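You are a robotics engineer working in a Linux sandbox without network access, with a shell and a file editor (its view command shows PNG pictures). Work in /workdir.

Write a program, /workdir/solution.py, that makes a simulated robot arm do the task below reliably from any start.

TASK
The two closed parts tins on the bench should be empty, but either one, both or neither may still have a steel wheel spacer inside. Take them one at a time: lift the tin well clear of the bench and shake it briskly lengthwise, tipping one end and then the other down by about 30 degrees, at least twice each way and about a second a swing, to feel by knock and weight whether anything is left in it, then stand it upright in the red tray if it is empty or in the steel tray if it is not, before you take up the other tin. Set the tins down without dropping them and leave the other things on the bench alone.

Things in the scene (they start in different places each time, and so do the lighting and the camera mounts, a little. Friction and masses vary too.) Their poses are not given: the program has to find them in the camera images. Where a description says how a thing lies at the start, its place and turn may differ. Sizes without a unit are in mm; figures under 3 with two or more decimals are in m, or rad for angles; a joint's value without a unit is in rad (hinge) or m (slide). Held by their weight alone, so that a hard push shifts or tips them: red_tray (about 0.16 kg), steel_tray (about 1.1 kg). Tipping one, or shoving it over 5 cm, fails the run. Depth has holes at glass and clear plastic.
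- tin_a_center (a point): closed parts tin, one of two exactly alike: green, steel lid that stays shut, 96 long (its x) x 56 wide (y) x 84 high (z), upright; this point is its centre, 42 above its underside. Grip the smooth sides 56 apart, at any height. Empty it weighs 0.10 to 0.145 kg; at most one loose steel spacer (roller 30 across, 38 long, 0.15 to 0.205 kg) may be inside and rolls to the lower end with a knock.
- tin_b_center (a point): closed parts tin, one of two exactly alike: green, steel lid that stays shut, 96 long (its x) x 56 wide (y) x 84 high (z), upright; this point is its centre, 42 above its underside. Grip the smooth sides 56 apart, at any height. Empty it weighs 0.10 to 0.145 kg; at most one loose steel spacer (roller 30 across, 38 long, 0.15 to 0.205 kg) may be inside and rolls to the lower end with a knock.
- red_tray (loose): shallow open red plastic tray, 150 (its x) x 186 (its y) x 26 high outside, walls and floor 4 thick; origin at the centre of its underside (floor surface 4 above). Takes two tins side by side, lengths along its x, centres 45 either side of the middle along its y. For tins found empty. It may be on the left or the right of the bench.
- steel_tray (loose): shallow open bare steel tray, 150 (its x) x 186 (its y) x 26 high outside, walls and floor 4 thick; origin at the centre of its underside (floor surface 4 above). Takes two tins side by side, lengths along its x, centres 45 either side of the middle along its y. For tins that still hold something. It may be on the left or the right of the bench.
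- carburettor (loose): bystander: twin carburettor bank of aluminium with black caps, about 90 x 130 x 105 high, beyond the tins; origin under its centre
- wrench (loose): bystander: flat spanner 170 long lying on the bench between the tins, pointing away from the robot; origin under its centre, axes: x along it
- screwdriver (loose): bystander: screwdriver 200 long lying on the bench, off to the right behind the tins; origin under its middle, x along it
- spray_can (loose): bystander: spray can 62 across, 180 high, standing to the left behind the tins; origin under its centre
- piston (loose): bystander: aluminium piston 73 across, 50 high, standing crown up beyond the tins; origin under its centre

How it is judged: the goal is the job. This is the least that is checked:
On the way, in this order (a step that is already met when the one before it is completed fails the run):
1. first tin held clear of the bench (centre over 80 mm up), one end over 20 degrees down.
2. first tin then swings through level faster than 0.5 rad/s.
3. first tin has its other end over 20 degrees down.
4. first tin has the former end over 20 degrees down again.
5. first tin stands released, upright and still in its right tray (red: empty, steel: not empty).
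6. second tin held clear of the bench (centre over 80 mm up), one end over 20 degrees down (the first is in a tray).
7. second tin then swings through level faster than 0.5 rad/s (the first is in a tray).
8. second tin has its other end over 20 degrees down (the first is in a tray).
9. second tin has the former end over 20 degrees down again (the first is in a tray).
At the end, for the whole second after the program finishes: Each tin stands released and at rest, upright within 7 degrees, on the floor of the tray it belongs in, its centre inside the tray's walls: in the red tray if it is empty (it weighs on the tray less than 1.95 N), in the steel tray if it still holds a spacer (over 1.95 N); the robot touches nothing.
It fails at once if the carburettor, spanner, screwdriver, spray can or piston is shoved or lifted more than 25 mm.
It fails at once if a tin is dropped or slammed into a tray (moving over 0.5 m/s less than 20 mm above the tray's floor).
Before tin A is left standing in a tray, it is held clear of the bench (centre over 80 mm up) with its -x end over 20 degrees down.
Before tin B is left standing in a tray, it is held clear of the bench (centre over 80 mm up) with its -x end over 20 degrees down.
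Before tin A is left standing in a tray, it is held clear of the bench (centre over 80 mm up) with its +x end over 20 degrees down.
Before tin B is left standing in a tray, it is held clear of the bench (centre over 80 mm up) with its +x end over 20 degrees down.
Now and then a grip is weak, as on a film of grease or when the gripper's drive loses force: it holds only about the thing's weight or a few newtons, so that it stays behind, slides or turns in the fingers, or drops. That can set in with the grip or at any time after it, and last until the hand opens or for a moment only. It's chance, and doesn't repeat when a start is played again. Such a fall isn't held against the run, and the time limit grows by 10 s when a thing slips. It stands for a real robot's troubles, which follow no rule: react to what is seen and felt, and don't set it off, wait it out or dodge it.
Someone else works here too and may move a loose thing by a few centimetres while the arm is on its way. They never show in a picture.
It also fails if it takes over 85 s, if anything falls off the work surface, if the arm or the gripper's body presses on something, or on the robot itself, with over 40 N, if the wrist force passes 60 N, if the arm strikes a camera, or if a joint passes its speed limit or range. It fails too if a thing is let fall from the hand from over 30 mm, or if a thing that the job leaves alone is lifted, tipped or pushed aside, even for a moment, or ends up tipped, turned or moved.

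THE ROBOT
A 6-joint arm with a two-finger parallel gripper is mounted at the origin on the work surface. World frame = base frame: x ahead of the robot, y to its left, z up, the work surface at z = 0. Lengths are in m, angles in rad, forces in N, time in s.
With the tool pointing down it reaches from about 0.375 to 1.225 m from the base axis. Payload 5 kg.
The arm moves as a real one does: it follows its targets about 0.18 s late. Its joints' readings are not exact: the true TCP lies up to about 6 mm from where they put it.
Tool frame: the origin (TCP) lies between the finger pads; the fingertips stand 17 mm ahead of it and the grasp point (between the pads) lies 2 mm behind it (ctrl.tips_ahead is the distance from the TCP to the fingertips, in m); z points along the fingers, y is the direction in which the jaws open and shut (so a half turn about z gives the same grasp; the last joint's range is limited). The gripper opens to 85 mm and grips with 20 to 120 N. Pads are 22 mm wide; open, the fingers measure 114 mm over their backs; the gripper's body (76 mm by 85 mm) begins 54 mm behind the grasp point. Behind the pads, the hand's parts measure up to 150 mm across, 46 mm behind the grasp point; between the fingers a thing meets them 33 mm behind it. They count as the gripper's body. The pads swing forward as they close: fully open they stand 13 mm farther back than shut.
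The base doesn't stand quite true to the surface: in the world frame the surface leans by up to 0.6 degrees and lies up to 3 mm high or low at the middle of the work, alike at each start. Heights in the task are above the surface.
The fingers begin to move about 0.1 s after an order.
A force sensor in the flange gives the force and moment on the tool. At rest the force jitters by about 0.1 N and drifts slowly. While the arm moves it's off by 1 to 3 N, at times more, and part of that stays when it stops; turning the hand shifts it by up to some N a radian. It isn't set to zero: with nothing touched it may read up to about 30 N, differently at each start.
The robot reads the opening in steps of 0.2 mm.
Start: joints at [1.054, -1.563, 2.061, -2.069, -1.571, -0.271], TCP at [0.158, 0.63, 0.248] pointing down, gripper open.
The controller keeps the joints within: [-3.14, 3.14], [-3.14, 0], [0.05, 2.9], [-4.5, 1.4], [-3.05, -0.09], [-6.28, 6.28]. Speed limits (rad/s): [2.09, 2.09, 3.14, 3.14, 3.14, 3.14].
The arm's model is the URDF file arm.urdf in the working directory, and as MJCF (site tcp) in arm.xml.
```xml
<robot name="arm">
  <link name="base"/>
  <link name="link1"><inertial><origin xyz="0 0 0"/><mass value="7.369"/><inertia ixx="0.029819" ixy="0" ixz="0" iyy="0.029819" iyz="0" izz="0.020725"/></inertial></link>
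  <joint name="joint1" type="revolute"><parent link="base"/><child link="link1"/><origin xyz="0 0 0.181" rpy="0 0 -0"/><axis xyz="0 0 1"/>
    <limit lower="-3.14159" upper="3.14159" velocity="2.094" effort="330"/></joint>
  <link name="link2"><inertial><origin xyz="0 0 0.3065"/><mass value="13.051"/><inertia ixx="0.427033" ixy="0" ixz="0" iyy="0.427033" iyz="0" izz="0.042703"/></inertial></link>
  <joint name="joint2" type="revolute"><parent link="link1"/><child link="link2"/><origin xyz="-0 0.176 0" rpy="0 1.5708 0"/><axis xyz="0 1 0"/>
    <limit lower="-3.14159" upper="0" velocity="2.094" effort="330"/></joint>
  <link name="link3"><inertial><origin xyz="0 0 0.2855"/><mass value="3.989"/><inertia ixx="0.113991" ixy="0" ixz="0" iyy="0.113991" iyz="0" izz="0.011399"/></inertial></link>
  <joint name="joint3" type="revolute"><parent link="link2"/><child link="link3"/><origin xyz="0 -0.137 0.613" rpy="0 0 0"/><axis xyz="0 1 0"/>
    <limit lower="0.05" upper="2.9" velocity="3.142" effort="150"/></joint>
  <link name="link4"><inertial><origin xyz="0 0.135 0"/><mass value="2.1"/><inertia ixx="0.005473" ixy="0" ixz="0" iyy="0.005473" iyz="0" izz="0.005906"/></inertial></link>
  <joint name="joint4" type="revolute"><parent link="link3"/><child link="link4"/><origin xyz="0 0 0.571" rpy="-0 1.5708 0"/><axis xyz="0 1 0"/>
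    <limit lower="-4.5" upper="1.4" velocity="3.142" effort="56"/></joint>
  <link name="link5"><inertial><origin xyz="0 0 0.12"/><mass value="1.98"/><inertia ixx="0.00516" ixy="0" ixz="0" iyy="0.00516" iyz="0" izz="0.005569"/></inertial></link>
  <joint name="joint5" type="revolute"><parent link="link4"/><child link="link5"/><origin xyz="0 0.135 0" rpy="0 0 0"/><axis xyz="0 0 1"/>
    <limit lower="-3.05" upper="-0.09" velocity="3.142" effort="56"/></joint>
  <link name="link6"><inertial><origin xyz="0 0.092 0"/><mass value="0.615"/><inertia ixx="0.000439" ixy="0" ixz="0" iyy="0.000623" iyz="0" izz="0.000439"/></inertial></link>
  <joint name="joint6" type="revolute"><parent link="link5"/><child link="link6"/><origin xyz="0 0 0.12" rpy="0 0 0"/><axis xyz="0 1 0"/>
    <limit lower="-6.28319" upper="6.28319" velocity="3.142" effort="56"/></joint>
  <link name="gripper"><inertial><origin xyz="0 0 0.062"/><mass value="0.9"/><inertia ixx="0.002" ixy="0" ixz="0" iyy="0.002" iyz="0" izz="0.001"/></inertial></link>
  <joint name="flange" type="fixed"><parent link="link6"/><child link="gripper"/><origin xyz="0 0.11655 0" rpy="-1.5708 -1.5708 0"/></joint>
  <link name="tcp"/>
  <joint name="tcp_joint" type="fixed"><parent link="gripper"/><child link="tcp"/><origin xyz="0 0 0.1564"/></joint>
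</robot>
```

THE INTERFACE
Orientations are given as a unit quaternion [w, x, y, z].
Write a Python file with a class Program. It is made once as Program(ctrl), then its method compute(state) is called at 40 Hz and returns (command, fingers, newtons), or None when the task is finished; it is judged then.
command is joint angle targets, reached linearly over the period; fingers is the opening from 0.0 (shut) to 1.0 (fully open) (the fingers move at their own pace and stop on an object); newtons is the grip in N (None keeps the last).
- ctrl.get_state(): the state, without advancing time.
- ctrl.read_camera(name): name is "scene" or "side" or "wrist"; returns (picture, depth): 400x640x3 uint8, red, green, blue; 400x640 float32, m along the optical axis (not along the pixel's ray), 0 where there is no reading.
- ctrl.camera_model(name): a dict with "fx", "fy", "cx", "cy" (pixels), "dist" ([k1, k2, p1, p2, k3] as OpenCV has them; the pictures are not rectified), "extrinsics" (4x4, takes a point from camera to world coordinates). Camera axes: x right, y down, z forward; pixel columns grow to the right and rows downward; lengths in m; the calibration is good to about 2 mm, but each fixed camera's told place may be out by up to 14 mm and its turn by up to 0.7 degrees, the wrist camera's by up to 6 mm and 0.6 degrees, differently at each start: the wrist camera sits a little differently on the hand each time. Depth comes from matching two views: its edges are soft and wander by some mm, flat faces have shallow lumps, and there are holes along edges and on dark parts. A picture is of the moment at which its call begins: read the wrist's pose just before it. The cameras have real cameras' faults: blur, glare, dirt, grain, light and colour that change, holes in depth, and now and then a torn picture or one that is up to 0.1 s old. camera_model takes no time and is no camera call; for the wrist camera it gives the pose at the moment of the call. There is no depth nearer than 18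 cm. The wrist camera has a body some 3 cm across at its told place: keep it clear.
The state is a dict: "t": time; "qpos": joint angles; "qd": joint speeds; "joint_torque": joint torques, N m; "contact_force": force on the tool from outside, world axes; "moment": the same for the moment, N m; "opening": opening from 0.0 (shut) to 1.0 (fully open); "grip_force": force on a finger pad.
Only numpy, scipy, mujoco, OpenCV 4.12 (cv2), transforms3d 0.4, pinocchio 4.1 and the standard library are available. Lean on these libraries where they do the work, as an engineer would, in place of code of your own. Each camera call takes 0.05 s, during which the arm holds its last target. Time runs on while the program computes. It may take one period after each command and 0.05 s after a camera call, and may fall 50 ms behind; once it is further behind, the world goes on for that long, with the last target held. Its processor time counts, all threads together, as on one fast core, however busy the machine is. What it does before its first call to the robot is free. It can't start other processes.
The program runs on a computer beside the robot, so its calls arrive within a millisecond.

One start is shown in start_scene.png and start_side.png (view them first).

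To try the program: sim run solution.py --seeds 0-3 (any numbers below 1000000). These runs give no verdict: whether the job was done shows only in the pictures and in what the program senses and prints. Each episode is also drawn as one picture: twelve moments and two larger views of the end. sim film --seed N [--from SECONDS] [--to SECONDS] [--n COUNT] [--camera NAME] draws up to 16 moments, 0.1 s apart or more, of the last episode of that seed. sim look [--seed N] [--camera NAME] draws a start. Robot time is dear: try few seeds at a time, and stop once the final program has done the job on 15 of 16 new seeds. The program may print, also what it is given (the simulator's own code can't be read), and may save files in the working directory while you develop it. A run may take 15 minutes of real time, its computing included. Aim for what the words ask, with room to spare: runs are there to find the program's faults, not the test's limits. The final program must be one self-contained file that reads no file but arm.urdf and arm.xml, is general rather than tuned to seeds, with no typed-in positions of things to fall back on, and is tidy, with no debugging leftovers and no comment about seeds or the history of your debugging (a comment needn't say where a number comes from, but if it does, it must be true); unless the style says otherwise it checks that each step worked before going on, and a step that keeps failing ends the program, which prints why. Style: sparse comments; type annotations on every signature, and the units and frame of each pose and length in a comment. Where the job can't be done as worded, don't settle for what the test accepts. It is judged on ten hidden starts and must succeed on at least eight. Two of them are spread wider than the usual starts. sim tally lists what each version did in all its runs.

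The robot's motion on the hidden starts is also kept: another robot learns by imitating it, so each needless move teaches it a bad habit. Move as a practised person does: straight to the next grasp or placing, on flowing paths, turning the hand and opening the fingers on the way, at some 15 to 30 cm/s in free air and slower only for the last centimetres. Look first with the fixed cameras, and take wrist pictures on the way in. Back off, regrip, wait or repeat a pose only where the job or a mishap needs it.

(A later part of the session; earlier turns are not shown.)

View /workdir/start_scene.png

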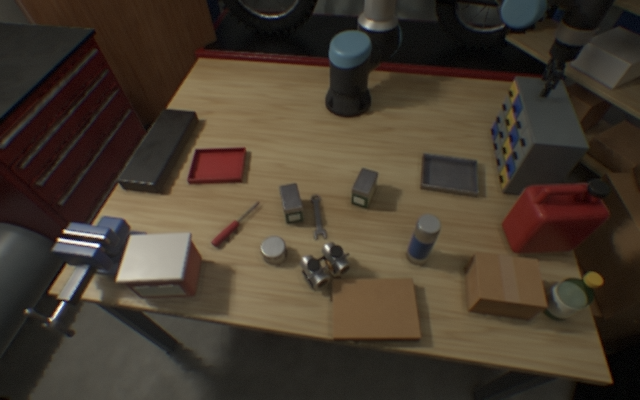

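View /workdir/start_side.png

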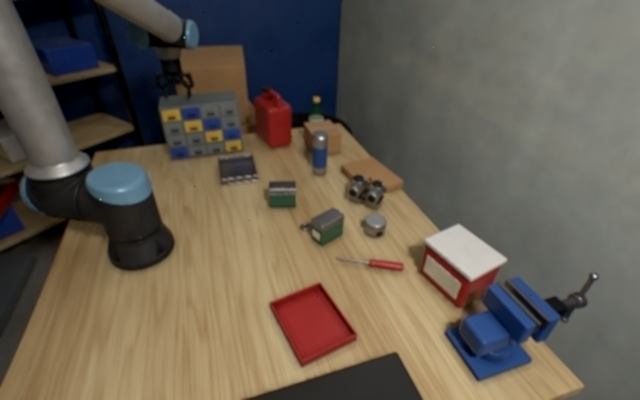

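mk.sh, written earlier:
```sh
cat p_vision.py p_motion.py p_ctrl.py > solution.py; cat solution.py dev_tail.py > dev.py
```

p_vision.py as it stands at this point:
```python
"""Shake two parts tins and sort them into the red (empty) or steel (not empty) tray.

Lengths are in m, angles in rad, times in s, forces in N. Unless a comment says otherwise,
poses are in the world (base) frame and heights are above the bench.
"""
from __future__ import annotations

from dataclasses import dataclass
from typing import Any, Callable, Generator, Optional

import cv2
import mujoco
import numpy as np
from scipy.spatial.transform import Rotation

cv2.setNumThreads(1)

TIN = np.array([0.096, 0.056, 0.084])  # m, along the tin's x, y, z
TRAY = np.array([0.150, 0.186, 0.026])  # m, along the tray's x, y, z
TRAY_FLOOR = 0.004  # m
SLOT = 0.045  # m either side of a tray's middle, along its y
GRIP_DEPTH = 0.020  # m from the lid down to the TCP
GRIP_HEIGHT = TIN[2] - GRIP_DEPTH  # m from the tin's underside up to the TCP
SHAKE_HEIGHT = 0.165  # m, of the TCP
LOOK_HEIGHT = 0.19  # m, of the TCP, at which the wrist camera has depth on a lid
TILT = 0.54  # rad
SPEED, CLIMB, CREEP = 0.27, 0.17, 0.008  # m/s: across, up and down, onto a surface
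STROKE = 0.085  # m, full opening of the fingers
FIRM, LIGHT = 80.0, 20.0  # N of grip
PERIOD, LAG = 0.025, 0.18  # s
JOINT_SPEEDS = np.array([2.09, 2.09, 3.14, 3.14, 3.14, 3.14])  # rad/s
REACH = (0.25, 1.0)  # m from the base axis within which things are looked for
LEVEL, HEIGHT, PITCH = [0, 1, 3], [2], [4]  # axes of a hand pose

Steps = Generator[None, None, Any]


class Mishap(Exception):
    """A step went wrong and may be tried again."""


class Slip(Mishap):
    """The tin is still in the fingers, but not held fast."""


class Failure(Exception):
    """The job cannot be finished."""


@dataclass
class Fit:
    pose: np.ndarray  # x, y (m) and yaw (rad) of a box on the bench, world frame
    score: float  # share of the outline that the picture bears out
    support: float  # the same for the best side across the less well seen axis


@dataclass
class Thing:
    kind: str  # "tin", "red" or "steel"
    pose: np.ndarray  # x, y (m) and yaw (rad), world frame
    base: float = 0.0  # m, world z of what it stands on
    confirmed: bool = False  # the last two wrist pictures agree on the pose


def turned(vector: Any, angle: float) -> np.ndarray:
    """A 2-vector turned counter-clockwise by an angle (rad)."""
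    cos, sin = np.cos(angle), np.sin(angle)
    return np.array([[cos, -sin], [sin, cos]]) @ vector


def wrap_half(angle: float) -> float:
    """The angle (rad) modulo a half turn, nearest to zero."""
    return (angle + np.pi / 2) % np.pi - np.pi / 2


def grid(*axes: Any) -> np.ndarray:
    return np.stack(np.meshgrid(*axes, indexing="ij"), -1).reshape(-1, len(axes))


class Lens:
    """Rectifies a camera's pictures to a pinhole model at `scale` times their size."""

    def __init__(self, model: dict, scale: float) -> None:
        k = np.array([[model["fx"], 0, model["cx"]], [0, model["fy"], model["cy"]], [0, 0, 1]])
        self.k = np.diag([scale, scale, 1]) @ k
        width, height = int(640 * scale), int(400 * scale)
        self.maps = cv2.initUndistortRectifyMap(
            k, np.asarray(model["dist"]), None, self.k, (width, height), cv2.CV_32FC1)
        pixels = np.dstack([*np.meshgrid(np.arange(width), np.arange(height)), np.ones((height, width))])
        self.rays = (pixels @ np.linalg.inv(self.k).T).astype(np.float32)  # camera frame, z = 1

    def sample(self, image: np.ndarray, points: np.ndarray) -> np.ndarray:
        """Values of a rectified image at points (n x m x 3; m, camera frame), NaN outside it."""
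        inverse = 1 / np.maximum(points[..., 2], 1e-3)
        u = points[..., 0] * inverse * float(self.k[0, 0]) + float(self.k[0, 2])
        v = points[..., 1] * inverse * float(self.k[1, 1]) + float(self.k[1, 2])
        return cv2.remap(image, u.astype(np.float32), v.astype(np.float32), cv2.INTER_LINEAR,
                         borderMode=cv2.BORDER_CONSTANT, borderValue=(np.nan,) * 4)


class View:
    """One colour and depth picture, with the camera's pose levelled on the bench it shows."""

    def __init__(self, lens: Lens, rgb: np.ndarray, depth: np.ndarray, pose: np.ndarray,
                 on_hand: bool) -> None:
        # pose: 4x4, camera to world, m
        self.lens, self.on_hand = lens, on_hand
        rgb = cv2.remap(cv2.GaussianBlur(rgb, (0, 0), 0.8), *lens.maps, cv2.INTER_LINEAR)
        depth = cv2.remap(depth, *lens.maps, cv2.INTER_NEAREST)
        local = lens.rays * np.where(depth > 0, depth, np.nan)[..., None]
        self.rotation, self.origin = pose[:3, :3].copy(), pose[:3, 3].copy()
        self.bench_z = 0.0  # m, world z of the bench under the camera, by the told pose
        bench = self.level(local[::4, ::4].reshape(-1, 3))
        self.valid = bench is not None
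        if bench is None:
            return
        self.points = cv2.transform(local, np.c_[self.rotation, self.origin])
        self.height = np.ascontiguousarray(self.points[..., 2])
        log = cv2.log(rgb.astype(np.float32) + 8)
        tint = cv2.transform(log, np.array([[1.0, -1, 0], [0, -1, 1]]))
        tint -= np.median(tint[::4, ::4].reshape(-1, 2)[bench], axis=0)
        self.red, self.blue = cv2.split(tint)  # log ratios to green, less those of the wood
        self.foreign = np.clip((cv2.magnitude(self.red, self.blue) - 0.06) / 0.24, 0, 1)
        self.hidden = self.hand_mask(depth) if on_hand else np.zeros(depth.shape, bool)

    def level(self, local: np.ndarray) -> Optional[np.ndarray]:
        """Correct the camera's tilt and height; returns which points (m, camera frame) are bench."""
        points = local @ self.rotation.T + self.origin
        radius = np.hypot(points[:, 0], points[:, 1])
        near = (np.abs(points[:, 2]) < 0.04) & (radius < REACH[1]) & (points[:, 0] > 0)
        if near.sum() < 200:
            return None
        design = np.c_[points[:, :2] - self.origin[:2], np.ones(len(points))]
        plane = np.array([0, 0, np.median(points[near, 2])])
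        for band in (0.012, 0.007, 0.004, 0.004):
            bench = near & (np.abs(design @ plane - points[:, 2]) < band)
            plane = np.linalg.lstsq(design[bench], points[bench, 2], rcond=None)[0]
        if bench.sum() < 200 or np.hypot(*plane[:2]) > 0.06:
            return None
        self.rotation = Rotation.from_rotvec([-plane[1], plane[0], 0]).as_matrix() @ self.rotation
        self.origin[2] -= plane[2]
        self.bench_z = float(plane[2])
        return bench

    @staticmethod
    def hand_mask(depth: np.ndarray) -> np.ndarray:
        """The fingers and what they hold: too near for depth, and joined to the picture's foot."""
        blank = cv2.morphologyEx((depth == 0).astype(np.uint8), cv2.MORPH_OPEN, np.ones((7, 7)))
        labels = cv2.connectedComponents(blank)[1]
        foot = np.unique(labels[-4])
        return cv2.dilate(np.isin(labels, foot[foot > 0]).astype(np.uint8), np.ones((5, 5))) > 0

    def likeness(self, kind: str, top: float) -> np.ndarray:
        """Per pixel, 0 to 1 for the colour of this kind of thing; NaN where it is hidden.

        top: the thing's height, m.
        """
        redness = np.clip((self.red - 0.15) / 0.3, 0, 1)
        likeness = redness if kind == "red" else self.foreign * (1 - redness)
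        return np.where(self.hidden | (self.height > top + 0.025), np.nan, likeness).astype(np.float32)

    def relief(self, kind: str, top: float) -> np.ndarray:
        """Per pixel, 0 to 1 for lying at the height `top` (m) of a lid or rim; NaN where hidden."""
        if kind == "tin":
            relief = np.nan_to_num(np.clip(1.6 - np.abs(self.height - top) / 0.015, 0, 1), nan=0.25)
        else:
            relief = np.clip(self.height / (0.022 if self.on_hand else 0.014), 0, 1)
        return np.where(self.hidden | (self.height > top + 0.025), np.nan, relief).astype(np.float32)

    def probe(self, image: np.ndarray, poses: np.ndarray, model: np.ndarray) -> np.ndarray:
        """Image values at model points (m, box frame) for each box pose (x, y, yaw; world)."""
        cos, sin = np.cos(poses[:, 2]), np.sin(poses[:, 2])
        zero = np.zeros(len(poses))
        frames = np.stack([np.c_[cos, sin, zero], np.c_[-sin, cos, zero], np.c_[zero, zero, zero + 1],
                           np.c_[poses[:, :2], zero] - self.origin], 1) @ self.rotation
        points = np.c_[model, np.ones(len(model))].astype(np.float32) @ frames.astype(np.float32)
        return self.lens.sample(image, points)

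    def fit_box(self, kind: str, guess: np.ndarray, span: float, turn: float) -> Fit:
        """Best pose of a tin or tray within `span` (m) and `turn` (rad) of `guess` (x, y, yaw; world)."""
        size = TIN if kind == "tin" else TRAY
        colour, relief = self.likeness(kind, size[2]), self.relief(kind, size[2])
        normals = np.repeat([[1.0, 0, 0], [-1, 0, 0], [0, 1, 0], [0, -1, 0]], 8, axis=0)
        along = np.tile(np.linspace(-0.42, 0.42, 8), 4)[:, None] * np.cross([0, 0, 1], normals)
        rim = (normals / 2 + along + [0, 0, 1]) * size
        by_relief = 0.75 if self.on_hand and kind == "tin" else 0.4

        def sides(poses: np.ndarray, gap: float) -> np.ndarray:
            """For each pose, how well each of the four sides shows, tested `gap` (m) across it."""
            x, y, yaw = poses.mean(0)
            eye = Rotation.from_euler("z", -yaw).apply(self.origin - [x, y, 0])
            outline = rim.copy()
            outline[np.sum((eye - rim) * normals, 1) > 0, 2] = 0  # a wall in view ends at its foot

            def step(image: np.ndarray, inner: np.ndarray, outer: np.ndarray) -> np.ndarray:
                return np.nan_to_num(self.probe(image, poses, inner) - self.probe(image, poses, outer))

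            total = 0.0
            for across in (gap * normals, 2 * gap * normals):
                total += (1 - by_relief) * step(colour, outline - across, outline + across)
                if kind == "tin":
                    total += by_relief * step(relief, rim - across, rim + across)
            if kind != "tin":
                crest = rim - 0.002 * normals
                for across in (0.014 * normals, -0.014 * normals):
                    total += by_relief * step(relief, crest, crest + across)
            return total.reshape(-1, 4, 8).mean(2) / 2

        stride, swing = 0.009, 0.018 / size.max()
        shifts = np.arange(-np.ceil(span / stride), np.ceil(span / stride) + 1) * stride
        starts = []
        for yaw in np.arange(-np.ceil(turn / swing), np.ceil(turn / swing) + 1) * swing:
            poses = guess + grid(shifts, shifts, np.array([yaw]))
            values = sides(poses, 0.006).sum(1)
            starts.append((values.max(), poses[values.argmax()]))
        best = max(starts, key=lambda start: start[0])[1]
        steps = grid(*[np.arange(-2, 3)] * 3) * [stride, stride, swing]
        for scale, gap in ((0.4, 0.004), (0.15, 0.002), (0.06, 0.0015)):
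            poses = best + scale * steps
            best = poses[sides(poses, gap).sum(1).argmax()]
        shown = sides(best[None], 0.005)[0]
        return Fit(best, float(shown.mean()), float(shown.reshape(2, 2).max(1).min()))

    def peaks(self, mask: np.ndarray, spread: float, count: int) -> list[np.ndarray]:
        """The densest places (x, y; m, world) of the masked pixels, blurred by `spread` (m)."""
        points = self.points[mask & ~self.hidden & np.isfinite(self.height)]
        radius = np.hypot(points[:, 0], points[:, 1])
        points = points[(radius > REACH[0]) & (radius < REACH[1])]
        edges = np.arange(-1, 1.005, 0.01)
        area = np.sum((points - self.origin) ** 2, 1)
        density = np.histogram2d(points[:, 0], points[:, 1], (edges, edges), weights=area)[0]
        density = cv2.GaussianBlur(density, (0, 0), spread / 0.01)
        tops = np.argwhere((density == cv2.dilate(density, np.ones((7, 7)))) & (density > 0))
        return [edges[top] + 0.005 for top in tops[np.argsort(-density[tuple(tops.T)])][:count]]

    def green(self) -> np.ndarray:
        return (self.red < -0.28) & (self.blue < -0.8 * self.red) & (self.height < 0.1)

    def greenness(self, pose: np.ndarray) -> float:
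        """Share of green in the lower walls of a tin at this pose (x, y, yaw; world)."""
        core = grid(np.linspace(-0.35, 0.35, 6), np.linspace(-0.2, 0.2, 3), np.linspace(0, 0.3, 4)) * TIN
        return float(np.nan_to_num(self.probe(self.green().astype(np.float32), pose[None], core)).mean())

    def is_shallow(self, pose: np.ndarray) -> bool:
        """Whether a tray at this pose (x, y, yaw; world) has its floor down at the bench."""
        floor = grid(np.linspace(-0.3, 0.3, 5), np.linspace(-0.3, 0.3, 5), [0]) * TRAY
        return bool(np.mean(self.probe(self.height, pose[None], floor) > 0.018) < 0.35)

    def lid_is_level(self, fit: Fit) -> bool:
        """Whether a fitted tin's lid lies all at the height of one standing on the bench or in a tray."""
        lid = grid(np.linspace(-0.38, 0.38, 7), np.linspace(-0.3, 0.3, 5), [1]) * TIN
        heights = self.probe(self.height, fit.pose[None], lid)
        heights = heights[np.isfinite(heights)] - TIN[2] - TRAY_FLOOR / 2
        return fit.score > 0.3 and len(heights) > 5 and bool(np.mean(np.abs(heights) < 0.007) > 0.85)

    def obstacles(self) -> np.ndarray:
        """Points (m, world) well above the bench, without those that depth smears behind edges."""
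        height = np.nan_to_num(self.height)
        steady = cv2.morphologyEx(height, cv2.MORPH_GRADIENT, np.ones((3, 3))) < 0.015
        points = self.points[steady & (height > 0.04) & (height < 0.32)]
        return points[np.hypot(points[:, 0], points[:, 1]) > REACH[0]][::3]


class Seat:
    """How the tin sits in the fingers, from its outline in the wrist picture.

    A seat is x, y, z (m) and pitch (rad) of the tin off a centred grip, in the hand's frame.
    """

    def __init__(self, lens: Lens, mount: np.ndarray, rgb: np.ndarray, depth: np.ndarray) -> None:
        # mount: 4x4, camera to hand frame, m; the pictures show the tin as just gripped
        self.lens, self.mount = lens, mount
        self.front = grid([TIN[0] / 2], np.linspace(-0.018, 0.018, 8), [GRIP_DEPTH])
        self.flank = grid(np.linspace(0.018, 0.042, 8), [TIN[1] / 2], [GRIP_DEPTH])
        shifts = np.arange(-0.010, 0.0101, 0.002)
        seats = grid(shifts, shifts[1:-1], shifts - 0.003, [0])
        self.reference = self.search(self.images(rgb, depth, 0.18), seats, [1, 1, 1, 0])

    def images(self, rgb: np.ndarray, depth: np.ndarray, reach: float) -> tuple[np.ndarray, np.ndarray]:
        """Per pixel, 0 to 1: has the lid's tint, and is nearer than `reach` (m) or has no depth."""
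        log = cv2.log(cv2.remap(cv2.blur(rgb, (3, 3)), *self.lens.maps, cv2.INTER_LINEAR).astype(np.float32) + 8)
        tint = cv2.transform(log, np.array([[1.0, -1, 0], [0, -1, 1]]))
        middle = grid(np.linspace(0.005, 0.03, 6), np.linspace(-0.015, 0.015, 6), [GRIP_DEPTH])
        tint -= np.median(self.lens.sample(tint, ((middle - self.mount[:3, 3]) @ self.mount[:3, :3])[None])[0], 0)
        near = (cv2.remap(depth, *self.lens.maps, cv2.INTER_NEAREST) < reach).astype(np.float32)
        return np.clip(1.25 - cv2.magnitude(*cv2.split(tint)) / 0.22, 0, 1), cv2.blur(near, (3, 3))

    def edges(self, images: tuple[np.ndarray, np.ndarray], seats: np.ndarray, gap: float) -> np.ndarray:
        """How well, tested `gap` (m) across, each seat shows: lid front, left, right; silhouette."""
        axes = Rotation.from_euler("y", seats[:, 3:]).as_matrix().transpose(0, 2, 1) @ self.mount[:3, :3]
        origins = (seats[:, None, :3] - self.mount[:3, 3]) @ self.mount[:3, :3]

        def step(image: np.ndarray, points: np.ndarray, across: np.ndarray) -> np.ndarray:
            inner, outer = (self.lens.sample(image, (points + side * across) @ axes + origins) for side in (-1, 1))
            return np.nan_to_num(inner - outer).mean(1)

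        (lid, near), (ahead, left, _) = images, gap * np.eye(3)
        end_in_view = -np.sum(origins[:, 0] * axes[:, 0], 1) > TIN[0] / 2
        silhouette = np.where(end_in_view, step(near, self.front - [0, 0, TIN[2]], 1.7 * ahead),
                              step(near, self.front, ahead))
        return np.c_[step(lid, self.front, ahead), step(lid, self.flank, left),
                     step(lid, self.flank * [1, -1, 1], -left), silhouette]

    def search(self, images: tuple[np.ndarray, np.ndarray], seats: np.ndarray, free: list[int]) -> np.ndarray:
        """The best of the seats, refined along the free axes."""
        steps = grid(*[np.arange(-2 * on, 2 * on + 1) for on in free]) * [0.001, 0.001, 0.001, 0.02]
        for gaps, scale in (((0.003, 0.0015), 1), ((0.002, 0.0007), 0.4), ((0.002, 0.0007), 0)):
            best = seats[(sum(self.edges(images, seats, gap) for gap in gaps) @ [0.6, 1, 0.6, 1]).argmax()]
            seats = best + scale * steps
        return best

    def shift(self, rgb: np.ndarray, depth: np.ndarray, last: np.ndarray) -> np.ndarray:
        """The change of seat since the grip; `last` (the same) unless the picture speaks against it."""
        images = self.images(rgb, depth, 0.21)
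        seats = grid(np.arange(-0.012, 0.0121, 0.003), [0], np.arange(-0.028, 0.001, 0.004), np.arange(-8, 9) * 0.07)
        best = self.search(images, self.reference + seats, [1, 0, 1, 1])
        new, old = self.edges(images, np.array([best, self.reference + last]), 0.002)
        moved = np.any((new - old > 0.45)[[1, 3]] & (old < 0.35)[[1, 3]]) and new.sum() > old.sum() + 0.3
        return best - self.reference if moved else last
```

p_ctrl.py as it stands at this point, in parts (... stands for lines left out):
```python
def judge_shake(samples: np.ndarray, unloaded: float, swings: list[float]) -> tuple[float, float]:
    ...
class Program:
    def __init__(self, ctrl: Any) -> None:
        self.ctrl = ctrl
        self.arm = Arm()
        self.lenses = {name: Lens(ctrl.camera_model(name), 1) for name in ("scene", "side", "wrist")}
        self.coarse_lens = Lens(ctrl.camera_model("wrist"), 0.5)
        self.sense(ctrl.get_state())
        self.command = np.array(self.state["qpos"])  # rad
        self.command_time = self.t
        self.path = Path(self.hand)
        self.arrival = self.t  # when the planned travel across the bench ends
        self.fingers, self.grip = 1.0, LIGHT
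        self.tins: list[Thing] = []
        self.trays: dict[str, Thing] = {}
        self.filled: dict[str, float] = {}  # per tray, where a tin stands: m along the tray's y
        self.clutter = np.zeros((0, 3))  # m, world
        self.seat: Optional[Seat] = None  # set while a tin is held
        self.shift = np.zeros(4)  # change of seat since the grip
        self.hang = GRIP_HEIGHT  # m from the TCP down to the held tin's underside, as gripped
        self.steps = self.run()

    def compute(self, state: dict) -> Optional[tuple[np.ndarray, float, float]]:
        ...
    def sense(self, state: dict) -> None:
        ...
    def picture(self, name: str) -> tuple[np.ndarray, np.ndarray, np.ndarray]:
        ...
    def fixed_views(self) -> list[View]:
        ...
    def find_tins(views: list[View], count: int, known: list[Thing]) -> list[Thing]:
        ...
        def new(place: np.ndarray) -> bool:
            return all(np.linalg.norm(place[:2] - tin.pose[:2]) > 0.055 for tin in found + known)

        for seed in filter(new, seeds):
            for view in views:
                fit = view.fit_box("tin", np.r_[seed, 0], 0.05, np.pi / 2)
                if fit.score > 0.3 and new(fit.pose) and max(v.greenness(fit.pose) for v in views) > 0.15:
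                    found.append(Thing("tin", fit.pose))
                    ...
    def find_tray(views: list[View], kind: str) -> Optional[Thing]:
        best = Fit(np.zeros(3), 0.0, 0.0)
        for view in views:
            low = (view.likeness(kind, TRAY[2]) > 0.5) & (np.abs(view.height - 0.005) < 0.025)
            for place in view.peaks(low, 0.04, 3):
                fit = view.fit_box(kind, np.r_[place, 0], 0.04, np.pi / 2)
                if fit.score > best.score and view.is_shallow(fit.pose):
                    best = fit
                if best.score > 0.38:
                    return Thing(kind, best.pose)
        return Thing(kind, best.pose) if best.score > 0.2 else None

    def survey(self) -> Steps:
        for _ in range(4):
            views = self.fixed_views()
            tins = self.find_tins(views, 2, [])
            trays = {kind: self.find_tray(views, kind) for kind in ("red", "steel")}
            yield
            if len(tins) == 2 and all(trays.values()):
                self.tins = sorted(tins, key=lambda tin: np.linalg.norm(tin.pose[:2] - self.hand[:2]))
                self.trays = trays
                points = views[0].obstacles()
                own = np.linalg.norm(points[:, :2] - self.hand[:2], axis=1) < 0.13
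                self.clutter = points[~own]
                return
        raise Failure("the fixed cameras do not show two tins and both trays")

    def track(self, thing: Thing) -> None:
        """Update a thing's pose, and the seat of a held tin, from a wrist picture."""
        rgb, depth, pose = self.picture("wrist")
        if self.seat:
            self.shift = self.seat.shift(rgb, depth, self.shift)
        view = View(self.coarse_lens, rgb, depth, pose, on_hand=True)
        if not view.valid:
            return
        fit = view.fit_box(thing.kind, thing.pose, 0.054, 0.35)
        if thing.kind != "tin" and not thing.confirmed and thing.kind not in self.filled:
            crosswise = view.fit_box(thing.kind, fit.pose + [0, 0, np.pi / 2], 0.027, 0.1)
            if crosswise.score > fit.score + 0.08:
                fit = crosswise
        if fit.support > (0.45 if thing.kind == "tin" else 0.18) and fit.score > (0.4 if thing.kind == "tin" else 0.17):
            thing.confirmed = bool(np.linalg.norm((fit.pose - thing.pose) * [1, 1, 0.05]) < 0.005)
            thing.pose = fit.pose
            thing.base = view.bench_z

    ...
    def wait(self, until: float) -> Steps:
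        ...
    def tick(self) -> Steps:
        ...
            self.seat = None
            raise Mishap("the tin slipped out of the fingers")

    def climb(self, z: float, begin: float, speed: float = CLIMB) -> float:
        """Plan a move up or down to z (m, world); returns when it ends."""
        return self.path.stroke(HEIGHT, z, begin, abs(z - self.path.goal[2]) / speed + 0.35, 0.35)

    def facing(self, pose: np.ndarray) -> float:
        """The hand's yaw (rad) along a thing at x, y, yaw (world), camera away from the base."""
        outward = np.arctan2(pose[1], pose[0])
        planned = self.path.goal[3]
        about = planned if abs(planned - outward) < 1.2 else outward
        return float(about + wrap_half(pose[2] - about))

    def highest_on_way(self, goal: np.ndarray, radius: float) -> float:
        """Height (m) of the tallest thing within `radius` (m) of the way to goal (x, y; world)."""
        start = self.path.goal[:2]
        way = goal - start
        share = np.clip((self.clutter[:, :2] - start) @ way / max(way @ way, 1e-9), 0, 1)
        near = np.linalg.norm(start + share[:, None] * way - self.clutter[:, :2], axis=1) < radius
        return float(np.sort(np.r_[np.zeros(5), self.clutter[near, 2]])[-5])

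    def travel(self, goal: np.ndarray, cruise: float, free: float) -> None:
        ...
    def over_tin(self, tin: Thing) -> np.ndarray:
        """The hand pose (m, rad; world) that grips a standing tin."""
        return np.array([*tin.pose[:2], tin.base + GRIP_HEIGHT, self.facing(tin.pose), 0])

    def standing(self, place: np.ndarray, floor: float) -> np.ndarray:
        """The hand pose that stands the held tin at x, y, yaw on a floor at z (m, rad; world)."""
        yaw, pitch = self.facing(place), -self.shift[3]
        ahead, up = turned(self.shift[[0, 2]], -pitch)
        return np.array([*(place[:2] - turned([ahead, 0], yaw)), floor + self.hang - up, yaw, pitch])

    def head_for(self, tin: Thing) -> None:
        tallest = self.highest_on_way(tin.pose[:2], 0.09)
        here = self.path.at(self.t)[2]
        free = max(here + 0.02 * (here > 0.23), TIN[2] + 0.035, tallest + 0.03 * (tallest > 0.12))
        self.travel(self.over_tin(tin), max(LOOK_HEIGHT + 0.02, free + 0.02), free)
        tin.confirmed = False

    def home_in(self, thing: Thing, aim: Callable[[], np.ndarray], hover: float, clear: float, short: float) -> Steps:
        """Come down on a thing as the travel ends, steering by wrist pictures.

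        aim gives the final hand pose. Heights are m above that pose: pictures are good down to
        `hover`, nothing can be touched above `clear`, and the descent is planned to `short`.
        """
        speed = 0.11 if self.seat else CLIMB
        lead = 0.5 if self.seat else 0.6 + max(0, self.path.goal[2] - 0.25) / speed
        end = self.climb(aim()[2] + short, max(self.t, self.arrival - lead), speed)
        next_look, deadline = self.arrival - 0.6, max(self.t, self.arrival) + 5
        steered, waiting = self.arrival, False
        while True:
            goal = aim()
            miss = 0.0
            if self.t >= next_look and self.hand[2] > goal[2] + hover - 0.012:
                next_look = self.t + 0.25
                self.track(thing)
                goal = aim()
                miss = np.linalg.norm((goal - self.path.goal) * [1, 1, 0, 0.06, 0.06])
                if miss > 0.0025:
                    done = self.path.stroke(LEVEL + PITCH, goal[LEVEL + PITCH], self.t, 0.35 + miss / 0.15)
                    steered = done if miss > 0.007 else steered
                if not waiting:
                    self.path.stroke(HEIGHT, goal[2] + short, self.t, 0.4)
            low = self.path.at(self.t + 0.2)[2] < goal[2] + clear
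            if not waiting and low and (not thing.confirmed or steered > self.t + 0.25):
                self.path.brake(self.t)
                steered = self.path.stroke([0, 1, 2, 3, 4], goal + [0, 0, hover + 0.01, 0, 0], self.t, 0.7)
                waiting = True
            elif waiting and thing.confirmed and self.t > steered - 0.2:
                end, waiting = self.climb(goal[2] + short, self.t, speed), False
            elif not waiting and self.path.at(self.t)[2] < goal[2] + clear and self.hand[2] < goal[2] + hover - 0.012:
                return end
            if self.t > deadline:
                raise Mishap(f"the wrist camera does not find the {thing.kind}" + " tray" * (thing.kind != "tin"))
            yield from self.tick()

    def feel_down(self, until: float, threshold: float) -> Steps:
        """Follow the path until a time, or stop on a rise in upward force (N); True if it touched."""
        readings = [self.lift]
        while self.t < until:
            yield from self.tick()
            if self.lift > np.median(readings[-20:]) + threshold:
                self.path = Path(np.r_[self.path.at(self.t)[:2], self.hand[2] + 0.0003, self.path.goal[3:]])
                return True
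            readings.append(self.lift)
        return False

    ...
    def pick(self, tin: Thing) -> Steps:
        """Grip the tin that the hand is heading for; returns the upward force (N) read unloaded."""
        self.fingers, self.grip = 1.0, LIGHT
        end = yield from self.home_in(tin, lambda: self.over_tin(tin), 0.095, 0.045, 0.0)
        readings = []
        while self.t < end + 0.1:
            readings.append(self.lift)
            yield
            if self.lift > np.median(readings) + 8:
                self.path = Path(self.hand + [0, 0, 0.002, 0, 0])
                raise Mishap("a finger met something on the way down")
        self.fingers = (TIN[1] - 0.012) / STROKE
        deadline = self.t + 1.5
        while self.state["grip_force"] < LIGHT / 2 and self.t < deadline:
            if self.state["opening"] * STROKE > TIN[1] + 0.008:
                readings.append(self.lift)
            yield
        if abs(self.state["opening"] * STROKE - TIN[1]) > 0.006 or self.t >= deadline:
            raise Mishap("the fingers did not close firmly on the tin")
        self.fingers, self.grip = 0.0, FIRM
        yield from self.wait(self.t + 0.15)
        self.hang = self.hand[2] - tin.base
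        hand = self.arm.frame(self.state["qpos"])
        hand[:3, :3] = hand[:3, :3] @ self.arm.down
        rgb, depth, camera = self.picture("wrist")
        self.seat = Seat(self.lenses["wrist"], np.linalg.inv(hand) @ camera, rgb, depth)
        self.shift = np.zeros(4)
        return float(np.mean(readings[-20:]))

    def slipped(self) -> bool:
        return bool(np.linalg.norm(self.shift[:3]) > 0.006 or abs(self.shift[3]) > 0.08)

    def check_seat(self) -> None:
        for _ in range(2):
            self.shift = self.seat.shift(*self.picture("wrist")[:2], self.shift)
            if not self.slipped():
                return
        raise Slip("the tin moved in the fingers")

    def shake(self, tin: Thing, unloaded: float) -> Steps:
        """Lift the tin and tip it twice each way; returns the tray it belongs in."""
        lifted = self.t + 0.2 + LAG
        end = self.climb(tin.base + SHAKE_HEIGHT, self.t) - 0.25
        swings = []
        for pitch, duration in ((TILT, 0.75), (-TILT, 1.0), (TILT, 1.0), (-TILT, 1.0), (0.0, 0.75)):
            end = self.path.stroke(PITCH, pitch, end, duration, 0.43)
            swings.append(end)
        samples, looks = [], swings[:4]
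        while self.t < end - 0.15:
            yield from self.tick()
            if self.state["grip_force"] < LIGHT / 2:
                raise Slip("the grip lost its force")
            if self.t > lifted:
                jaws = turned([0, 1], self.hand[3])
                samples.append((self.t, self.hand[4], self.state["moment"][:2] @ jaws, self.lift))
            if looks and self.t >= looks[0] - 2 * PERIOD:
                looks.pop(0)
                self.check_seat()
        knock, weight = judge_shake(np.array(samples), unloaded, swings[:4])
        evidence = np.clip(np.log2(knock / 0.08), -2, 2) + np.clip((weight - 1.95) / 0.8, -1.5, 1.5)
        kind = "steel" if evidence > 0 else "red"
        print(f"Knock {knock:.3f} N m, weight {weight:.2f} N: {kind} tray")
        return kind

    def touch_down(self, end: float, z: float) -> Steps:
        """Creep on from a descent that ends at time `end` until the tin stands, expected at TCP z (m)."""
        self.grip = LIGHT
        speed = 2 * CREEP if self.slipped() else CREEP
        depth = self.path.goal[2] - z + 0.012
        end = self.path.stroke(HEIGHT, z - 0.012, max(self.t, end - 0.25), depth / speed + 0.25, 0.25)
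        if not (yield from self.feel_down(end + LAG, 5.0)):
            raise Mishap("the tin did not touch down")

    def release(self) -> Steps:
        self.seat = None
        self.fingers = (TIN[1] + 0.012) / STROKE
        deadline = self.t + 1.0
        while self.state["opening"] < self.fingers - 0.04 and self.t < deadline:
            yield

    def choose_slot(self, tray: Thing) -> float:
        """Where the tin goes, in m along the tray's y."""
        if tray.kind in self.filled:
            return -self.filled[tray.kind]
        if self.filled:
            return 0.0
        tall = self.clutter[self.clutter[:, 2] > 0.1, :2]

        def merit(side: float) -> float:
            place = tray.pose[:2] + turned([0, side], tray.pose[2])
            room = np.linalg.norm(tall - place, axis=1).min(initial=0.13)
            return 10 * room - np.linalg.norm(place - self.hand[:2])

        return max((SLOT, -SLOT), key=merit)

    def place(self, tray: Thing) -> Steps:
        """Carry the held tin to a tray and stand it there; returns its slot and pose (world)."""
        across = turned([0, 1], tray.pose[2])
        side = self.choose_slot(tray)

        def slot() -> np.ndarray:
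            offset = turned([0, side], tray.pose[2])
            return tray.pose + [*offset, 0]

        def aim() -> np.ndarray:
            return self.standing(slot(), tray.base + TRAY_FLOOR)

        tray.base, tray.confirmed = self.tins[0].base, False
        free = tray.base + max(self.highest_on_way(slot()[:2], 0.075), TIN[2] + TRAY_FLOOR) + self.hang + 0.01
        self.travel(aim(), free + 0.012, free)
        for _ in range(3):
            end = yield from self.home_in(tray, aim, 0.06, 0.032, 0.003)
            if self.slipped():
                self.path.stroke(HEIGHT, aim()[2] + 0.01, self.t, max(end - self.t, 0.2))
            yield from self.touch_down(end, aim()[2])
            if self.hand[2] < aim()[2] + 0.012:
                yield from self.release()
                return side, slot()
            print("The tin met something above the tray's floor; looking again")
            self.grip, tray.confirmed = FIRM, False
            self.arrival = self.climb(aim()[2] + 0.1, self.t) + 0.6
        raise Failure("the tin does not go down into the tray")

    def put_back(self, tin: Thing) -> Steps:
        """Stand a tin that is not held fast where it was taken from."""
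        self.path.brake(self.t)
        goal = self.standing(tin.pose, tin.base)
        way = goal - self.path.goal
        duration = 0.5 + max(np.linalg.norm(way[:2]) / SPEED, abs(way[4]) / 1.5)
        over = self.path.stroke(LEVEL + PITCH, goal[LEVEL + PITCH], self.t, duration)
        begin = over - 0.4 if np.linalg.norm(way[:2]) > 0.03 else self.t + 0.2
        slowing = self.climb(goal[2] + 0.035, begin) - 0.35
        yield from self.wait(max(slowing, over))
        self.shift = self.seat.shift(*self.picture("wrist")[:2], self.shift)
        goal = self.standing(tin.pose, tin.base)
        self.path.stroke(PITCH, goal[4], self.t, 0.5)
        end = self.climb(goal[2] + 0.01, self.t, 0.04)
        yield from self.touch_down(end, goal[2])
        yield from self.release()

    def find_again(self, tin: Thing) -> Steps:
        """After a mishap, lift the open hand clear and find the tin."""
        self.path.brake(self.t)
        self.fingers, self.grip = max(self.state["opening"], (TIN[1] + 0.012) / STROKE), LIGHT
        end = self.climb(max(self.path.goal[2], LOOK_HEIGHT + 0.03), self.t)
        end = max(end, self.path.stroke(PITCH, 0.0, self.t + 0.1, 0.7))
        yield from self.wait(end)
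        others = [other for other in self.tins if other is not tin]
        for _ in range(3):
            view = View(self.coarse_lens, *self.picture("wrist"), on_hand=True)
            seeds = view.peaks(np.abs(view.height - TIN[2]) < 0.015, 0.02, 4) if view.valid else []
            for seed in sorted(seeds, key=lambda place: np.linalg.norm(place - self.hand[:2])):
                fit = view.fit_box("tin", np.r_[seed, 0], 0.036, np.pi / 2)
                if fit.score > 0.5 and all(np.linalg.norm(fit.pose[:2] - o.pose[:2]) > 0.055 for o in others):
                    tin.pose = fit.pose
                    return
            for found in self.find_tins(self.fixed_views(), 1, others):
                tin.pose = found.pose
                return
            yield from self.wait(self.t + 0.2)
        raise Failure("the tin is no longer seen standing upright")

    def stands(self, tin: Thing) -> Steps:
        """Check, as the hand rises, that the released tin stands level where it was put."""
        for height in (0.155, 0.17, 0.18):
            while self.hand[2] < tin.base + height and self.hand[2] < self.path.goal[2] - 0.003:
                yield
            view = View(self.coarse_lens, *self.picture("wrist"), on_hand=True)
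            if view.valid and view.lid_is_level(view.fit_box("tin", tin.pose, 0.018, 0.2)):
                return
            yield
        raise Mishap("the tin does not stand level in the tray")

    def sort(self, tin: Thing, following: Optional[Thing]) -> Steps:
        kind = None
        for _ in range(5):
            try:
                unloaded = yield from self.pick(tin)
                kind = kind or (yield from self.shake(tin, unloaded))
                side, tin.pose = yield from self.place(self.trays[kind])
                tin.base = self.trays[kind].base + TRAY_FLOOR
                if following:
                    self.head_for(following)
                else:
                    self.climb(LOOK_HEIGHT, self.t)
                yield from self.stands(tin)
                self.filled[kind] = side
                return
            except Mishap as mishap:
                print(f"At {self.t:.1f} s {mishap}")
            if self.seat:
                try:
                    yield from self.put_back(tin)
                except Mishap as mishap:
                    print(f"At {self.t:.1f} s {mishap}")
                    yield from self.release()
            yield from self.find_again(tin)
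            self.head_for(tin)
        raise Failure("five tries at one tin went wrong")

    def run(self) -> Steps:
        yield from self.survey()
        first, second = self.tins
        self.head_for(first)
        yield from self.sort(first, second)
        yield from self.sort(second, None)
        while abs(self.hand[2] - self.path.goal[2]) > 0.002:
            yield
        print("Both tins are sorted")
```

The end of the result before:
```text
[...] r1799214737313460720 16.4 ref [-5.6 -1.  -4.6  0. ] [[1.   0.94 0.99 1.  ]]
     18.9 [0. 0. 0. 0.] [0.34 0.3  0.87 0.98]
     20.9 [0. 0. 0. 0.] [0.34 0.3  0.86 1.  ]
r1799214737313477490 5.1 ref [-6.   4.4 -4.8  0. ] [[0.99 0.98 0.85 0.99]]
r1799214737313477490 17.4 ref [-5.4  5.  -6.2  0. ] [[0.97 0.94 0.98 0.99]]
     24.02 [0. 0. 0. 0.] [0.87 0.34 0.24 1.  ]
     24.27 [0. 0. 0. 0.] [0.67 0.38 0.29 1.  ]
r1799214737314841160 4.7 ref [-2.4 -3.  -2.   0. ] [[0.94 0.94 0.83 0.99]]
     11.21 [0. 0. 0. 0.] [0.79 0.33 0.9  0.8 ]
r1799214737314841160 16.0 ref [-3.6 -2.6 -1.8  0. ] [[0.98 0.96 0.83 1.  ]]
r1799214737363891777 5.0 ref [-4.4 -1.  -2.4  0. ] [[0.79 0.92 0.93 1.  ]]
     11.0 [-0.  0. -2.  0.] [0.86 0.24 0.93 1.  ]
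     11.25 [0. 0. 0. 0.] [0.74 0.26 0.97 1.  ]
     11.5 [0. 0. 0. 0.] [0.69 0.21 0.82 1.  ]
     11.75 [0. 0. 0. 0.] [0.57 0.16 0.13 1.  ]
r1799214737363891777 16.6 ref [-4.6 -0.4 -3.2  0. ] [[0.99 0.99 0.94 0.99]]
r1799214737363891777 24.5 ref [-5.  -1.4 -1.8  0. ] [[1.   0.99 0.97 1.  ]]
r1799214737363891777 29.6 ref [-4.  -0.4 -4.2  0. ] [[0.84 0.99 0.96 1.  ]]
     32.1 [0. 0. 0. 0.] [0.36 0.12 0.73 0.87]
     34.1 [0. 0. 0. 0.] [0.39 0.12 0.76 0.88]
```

```bash
cd /workdir; python3 - <<'E'
def sub(s,a,b):
    assert s.count(a)==1,a
    return s.replace(a,b)
def between(s,a,b,new):
    i=s.index(a);j=s.index(b,i) if b else len(s);return s[:i]+new+s[j:]
v=open('p_vision.py').read()
v=between(v,"    def lid_is_level(","    def obstacles(",'''    def lid_plane(self, pose: np.ndarray) -> Optional[np.ndarray]:
        """Height (m) and slopes along x and y of the top of a tin at x, y, yaw (world), if seen."""
        lid = grid(np.linspace(-0.33, 0.33, 9), np.linspace(-0.28, 0.28, 5), [1]) * TIN
        heights = self.probe(self.height, pose[None], lid)[0]
        seen = np.abs(heights - TIN[2]) < 0.035
        if seen.sum() < 20:
            return None
        return np.linalg.lstsq(np.c_[np.ones(len(lid)), lid[:, :2]][seen], heights[seen], rcond=None)[0]

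''')
v=sub(v,"    confirmed: bool","    pitch: float = 0.0  # rad, of a tin that leans on something\n    confirmed: bool")
v=sub(v,"0.27, 0.17, 0.008","0.25, 0.17, 0.008")
v=sub(v,'''class Slip(Mishap):
    """The tin is still in the fingers, but not held fast."""


''','')
open('p_vision.py','w').write(v)

s=open('p_ctrl.py').read()
s=sub(s,'Thing("tin", fit.pose)','Thing("tin", ahead(fit.pose))')
s=s.replace('Thing(kind, best.pose)','Thing(kind, ahead(best.pose))')
s=sub(s,"        self.clutter = np.zeros","        self.bench_z = 0.0  # m, world, as the wrist camera last saw it\n        self.clutter = np.zeros")
s=sub(s,"axis=1) < 0.13\n                self.clutter = points[~own]","axis=1) < 0.13\n                self.clutter = points[~(own & (points[:, 2] > self.hand[2]))]")
s=between(s,"        fit = view.fit_box(thing.kind, thing.pose, 0.054","    # Moving",'''        self.bench_z = view.bench_z
        fit = view.fit_box(thing.kind, thing.pose, 0.054, 0.35)
        if thing.kind != "tin" and not thing.confirmed and thing.kind not in self.filled:
            crosswise = view.fit_box(thing.kind, fit.pose + [0, 0, np.pi / 2], 0.027, 0.1)
            if crosswise.score > fit.score + 0.1:
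                fit = Fit(ahead(crosswise.pose), crosswise.score, crosswise.support)
        if min(fit.score, fit.support) < (0.4 if thing.kind == "tin" else 0.17):
            return
        thing.confirmed = bool(np.linalg.norm((fit.pose - thing.pose) * [1, 1, 0.05]) < 0.005)
        thing.pose, thing.base, thing.pitch = fit.pose, view.bench_z, 0.0
        lid = view.lid_plane(fit.pose) if thing.kind == "tin" else None
        if lid is not None and lid[0] > TIN[2] + 0.003:
            thing.base += lid[0] - TIN[2]
            thing.pitch = -np.arctan(lid[1])

''')
s=between(s,"    def facing(","    def highest_on_way","")
s=sub(s,"self.facing(tin.pose), 0])","tin.pose[2], tin.pitch])")
s=between(s,"        yaw, pitch = self.facing","    def head_for",'''        yaw, pitch = place[2], -self.shift[3]
        along, up = turned(self.shift[[0, 2]], -pitch)
        return np.array([*(place[:2] - turned([along, 0], yaw)), floor + self.hang - up, yaw, pitch])

''')
s=between(s,"        tallest = self.highest_on_way(tin","        self.travel(self.over_tin",'''        """Plan the empty hand's way to above a tin."""
        free = max(self.highest_on_way(tin.pose[:2], 0.09), TIN[2] + 0.01) + 0.02
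''')
s=sub(s,"        self.fingers, self.grip = 1.0, LIGHT\n        end = yield from self.home_in",'''        crowded = any(0 < np.linalg.norm(other.pose[:2] - tin.pose[:2]) < 0.105 for other in self.tins)
        self.fingers, self.grip = 0.87 if crowded else 1.0, LIGHT
        end = yield from self.home_in''')
s=sub(s,"self.shift = np.zeros(4)\n        return","self.shift = np.zeros(4)\n        return")
s=between(s,"    def check_seat(","    def release(",'''    def check_seat(self) -> None:
        for _ in range(2):
            self.shift = self.seat.shift(*self.picture("wrist")[:2], self.shift)
            if not self.slipped():
                return
        raise Mishap("the tin moved in the fingers")

    def shake(self, tin: Thing) -> Steps:
        """Lift the tin and tip it twice each way; returns samples and swing times for judge_shake."""
        lifted = self.t + 0.2 + LAG
        end = self.climb(tin.base + SHAKE_HEIGHT, self.t) - 0.25
        swings = [end + 0.1]
        for pitch, duration in ((TILT, 0.75), (-TILT, 1.0), (TILT, 1.0), (-TILT, 1.0), (0.0, 0.75)):
            end = self.path.stroke(PITCH, pitch, end, duration, 0.43)
            swings.append(end)
        samples, looks = [], swings[:5]
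        while self.t < end - 0.15:
            yield from self.tick()
            if self.state["grip_force"] < FIRM / 2:
                raise Mishap("the grip lost its force")
            if self.t > lifted:
                jaws = turned([0, 1], self.hand[3])
                samples.append((self.t, self.hand[4], self.state["moment"][:2] @ jaws, self.lift))
            if looks and self.t >= looks[0] - 2 * PERIOD:
                looks.pop(0)
                self.check_seat()
        return np.array(samples), swings[1:5]

    def examine(self, tin: Thing, unloaded: float) -> Steps:
        """Shake the tin, again if knock and weight leave doubt; returns the tray it belongs in."""
        evidence = 0.0
        for _ in range(2):
            samples, swings = yield from self.shake(tin)
            knock, weight = judge_shake(samples, unloaded, swings)
            print(f"Knock {knock:.3f} N m, weight {weight:.2f} N")
            evidence += np.clip(np.log2(knock / 0.09), -2, 2) + np.clip(weight - 1.95, -1, 1)
            if abs(evidence) > 0.6:
                break
        return "steel" if evidence > 0 else "red"

    def touch_down(self, end: float, z: float) -> Steps:
        """Creep on from a descent that ends at time `end` until the tin stands, expected at TCP z (m).

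        In a weak grip the tin slides up the fingers unfelt, so the creep ends a little below z.
        """
        speed = 1.5 * CREEP if self.slipped() else CREEP
        duration = (self.path.goal[2] - z + 0.008) / speed + 0.25
        end = self.path.stroke(HEIGHT, z - 0.008, max(self.t, end - 0.25), duration, 0.25)
        readings = [self.lift]
        while self.t < end + LAG and self.lift < np.median(readings[-20:]) + 5:
            readings.append(self.lift)
            yield from self.tick()
        self.path = Path(np.r_[self.path.at(self.t)[:2], self.hand[2] + 0.0003, self.path.at(self.t)[3:]])

''')
s=between(s,"    def feel_down(","    # The job","")
s=between(s,"    def place(","    def run(",'''    def place(self, tray: Thing) -> Steps:
        """Carry the held tin to a tray and stand it there; returns its slot and its pose (world)."""
        side = self.choose_slot(tray)

        def slot() -> np.ndarray:
            return tray.pose + [*turned([0, side], tray.pose[2]), 0]

        def aim() -> np.ndarray:
            return self.standing(slot(), tray.base + TRAY_FLOOR)

        def short() -> float:
            doubtful = self.slipped() or self.state["grip_force"] < FIRM / 2
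            return 0.010 if doubtful else 0.003

        for _ in range(3):
            tray.base, tray.confirmed = self.bench_z, False
            tallest = max(self.highest_on_way(slot()[:2], 0.075), TIN[2] + TRAY_FLOOR)
            free = tray.base + tallest + self.hang + 0.01
            self.travel(aim(), free + 0.012, free)
            end = yield from self.home_in(tray, aim, 0.06, 0.032, short)
            if end is None:
                print(f"The wrist camera does not find the {tray.kind} tray")
                tray.pose = (self.find_tray(self.fixed_views(), tray.kind) or tray).pose
                continue
            yield from self.touch_down(end, aim()[2])
            if self.hand[2] < aim()[2] + 0.014:
                yield from self.release()
                return side, slot()
            print("The tin met something above the tray's floor")
        raise Failure(f"the tin cannot be stood in the {tray.kind} tray")

    def put_back(self, tin: Thing) -> Steps:
        """Break off the shake and stand a tin that is not held fast where it was taken from."""
        self.path.brake(self.t, 0.15)
        goal = self.standing(tin.pose, tin.base)
        duration = 0.4 + abs(goal[4] - self.path.goal[4]) / 1.5
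        levelled = self.path.stroke(LEVEL + PITCH, goal[LEVEL + PITCH], self.t, duration)
        lowered = self.climb(min(goal[2] + 0.035, self.path.goal[2]), self.t)
        yield from self.wait(max(lowered - 0.2, levelled))
        self.shift = self.seat.shift(*self.picture("wrist")[:2], self.shift)
        goal = self.standing(tin.pose, tin.base)
        self.path.stroke(PITCH, goal[4], self.t, 0.5)
        end = self.climb(min(goal[2] + 0.008, self.path.goal[2]), self.t, 0.04)
        yield from self.touch_down(end, goal[2])

    def find_again(self, tin: Thing) -> Steps:
        """After a mishap, lift the open hand clear and find the tin."""
        self.path.brake(self.t)
        self.fingers = max(self.state["opening"], (TIN[1] + 0.012) / STROKE)
        end = self.climb(max(self.path.goal[2], LOOK_HEIGHT + 0.03), self.t)
        end = max(end, self.path.stroke(PITCH, 0.0, self.t + 0.1, 0.7))
        yield from self.wait(end - 0.3)
        self.fingers = 1.0
        yield from self.wait(end)
        others = [other for other in self.tins if other is not tin]
        for _ in range(3):
            view = View(self.coarse_lens, *self.picture("wrist"), on_hand=True)
            seeds = view.peaks(np.abs(view.height - TIN[2]) < 0.015, 0.02, 4) if view.valid else []
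            for seed in sorted(seeds, key=lambda place: np.linalg.norm(place - self.hand[:2])):
                fit = view.fit_box("tin", np.r_[seed, 0], 0.036, np.pi / 2)
                if fit.score > 0.5 and all(np.linalg.norm(fit.pose[:2] - o.pose[:2]) > 0.055 for o in others):
                    tin.pose = ahead(fit.pose)
                    return
            for found in self.find_tins(self.fixed_views(), 1, others):
                tin.pose = found.pose
                return
            yield from self.wait(self.t + 0.2)
        raise Failure("the tin is no longer seen standing upright")

    def check_standing(self, tin: Thing) -> Steps:
        """Check, as the hand rises, that the released tin stands level where it was put."""
        for height in (0.155, 0.17, 0.18):
            while self.hand[2] < min(tin.base + height, self.path.goal[2] - 0.003):
                yield
            view = View(self.coarse_lens, *self.picture("wrist"), on_hand=True)
            lid = view.lid_plane(view.fit_box("tin", tin.pose, 0.018, 0.2).pose) if view.valid else None
            if lid is not None and abs(lid[0] - TIN[2] - TRAY_FLOOR) < 0.006 and np.hypot(*lid[1:]) < 0.1:
                return
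            yield
        raise Mishap("the tin does not stand level in the tray")

    def sort(self, tin: Thing, following: Optional[Thing]) -> Steps:
        """Take a tin that the hand is heading for to its tray, then head for the following one."""
        kind = None
        for _ in range(5):
            try:
                unloaded = yield from self.pick(tin)
                kind = kind or (yield from self.examine(tin, unloaded))
                side, tin.pose = yield from self.place(self.trays[kind])
                tin.base = self.trays[kind].base + TRAY_FLOOR
                if following:
                    self.head_for(following)
                else:
                    self.climb(LOOK_HEIGHT, self.t)
                yield from self.check_standing(tin)
                self.filled[kind] = side
                print(f"The tin stands in the {kind} tray")
                return
            except Mishap as mishap:
                print(f"At {self.t:.1f} s {mishap}")
            if self.seat:
                with suppress(Mishap):
                    yield from self.put_back(tin)
                yield from self.release()
            yield from self.find_again(tin)
            self.head_for(tin)
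        raise Failure("five tries at one tin went wrong")

''')
s=sub(s,'        print("Both tins are sorted")\n','')
s=between(s,"    def home_in(","        speed = 0.11",'''    def home_in(self, thing: Thing, aim: Callable[[], np.ndarray], hover: float, clear: float,
                short: Callable[[], float]) -> Steps:
        """Come down on a thing as the travel ends, steering by wrist pictures.

        aim gives the final hand pose. Heights are m above that pose: pictures are good down to
        `hover`, nothing can be touched above `clear`, and the descent is planned to `short`.
        Returns the time at which the descent will end, or None if the thing is not seen.
        """
''')
i=s.index("        speed = 0.11");j=s.index("    # The job")
body=s[i:j].replace("+ short,","+ short(),").replace('''raise Mishap(f"the wrist camera does not find the {thing.kind}" + " tray" * (thing.kind != "tin"))''','return None').replace("            miss = 0.0\n","").replace("self.arrival) + 5","self.arrival) + 4")
s=s[:i]+body+s[j:]
s=sub(s,"0.095, 0.045, 0.0)\n",'0.095, 0.045, lambda: 0.0)\n        if end is None:\n            raise Mishap("the wrist camera does not find the tin")\n')
open('p_ctrl.py','w').write(s)
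v=open('p_vision.py').read()
v=between(v,"def wrap_half(","def grid(",'''def ahead(pose: np.ndarray) -> np.ndarray:
    """A box's pose (x, y, yaw; world) with the yaw, which repeats each half turn, nearest to zero."""
    return np.array([pose[0], pose[1], (pose[2] + np.pi / 2) % np.pi - np.pi / 2])


''').replace("from dataclasses","from contextlib import suppress\nfrom dataclasses")
open('p_vision.py','w').write(v)
E
sh mk.sh; rm data/s?.pkl; sim run dev.py --seeds 4-11
```

```text
seed 4: ran (28.97 s, 0.2 s of it while the program computed)
  peaks (forces smoothed over 0.04 s; joint_speed as a share of its limit): {'wrist_N': 14.14, 'joint_speed': 0.77}
  printed:
    Knock 0.039 N m, weight 0.69 N
    The tin stands in the red tray
    Knock 0.035 N m, weight 0.43 N
    The tin stands in the red tray
    data/r1799215030275404798
seed 5: ran (30.59 s, 0.22 s of it while the program computed)
  peaks (forces smoothed over 0.04 s; joint_speed as a share of its limit): {'wrist_N': 13.01, 'joint_speed': 0.79}
  printed:
    Knock 0.042 N m, weight 0.82 N
    The tin stands in the red tray
    Knock 0.034 N m, weight 1.05 N
    The tin stands in the red tray
    data/r1799215030280073108
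seed 6: ran (47.44 s, 0.29 s of it while the program computed)
  peaks (forces smoothed over 0.04 s; joint_speed as a share of its limit): {'wrist_N': 14.23, 'joint_speed': 0.7}
  printed:
    Knock 0.468 N m, weight 2.79 N
    The tin stands in the steel tray
    At 22.2 s the grip lost its force
    At 29.9 s the grip lost its force
    Knock 0.034 N m, weight 0.90 N
    The tin stands in the red tray
    data/r1799215030447329948
seed 7: ran (27.74 s, 0.22 s of it while the program computed)
  peaks (forces smoothed over 0.04 s; joint_speed as a share of its limit): {'wrist_N': 13.55, 'joint_speed': 0.76}
  printed:
    Knock 0.616 N m, weight 2.61 N
    The tin stands in the steel tray
    Knock 0.026 N m, weight 0.65 N
    The tin stands in the red tray
    data/r1799215030459066557
seed 8: ran (32.52 s, 0.2 s of it while the program computed)
  peaks (forces smoothed over 0.04 s; joint_speed as a share of its limit): {'wrist_N': 13.91, 'joint_speed': 0.78}
  printed:
    Knock 0.627 N m, weight 2.32 N
    The tin stands in the steel tray
    At 17.4 s the grip lost its force
    Knock 0.498 N m, weight 2.62 N
    The tin stands in the steel tray
    data/r1799215074057276328
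seed 9: ran (27.14 s, 0.17 s of it while the program computed)
  peaks (forces smoothed over 0.04 s; joint_speed as a share of its limit): {'wrist_N': 14.16, 'joint_speed': 0.74}; upsets: ['red_tray was moved 22 mm at 22.6 s']
  printed:
    Knock 4.822 N m, weight 3.06 N
    The tin stands in the steel tray
    Knock 0.030 N m, weight 0.76 N
    The tin stands in the red tray
    data/r1799215077059744440
seed 10: ran (27.19 s, 0.22 s of it while the program computed)
  peaks (forces smoothed over 0.04 s; joint_speed as a share of its limit): {'wrist_N': 14.75, 'joint_speed': 0.78}
  printed:
    Knock 0.043 N m, weight 1.04 N
    The tin stands in the red tray
    Knock 0.606 N m, weight 2.92 N
    The tin stands in the steel tray
    data/r1799215077599077057
seed 11: ran (33.27 s, 0.17 s of it while the program computed)
  peaks (forces smoothed over 0.04 s; joint_speed as a share of its limit): {'wrist_N': 13.32, 'joint_speed': 0.73}
  printed:
    At 5.3 s the grip lost its force
    Knock 0.030 N m, weight 0.77 N
    The tin stands in the red tray
    Knock 4.614 N m, weight 2.36 N
    The tin stands in the steel tray
    data/r1799215114471450440
seed 4 drawn, picture: /workdir/pics/film_24_4.png
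seed 5 drawn, picture: /workdir/pics/film_24_5.png
seed 6 drawn, picture: /workdir/pics/film_24_6.png
seed 7 drawn, picture: /workdir/pics/film_24_7.png
seed 8 drawn, picture: /workdir/pics/film_24_8.png
seed 9 drawn, picture: /workdir/pics/film_24_9.png
seed 10 drawn, picture: /workdir/pics/film_24_10.png
seed 11 drawn, picture: /workdir/pics/film_24_11.png
8 run
```

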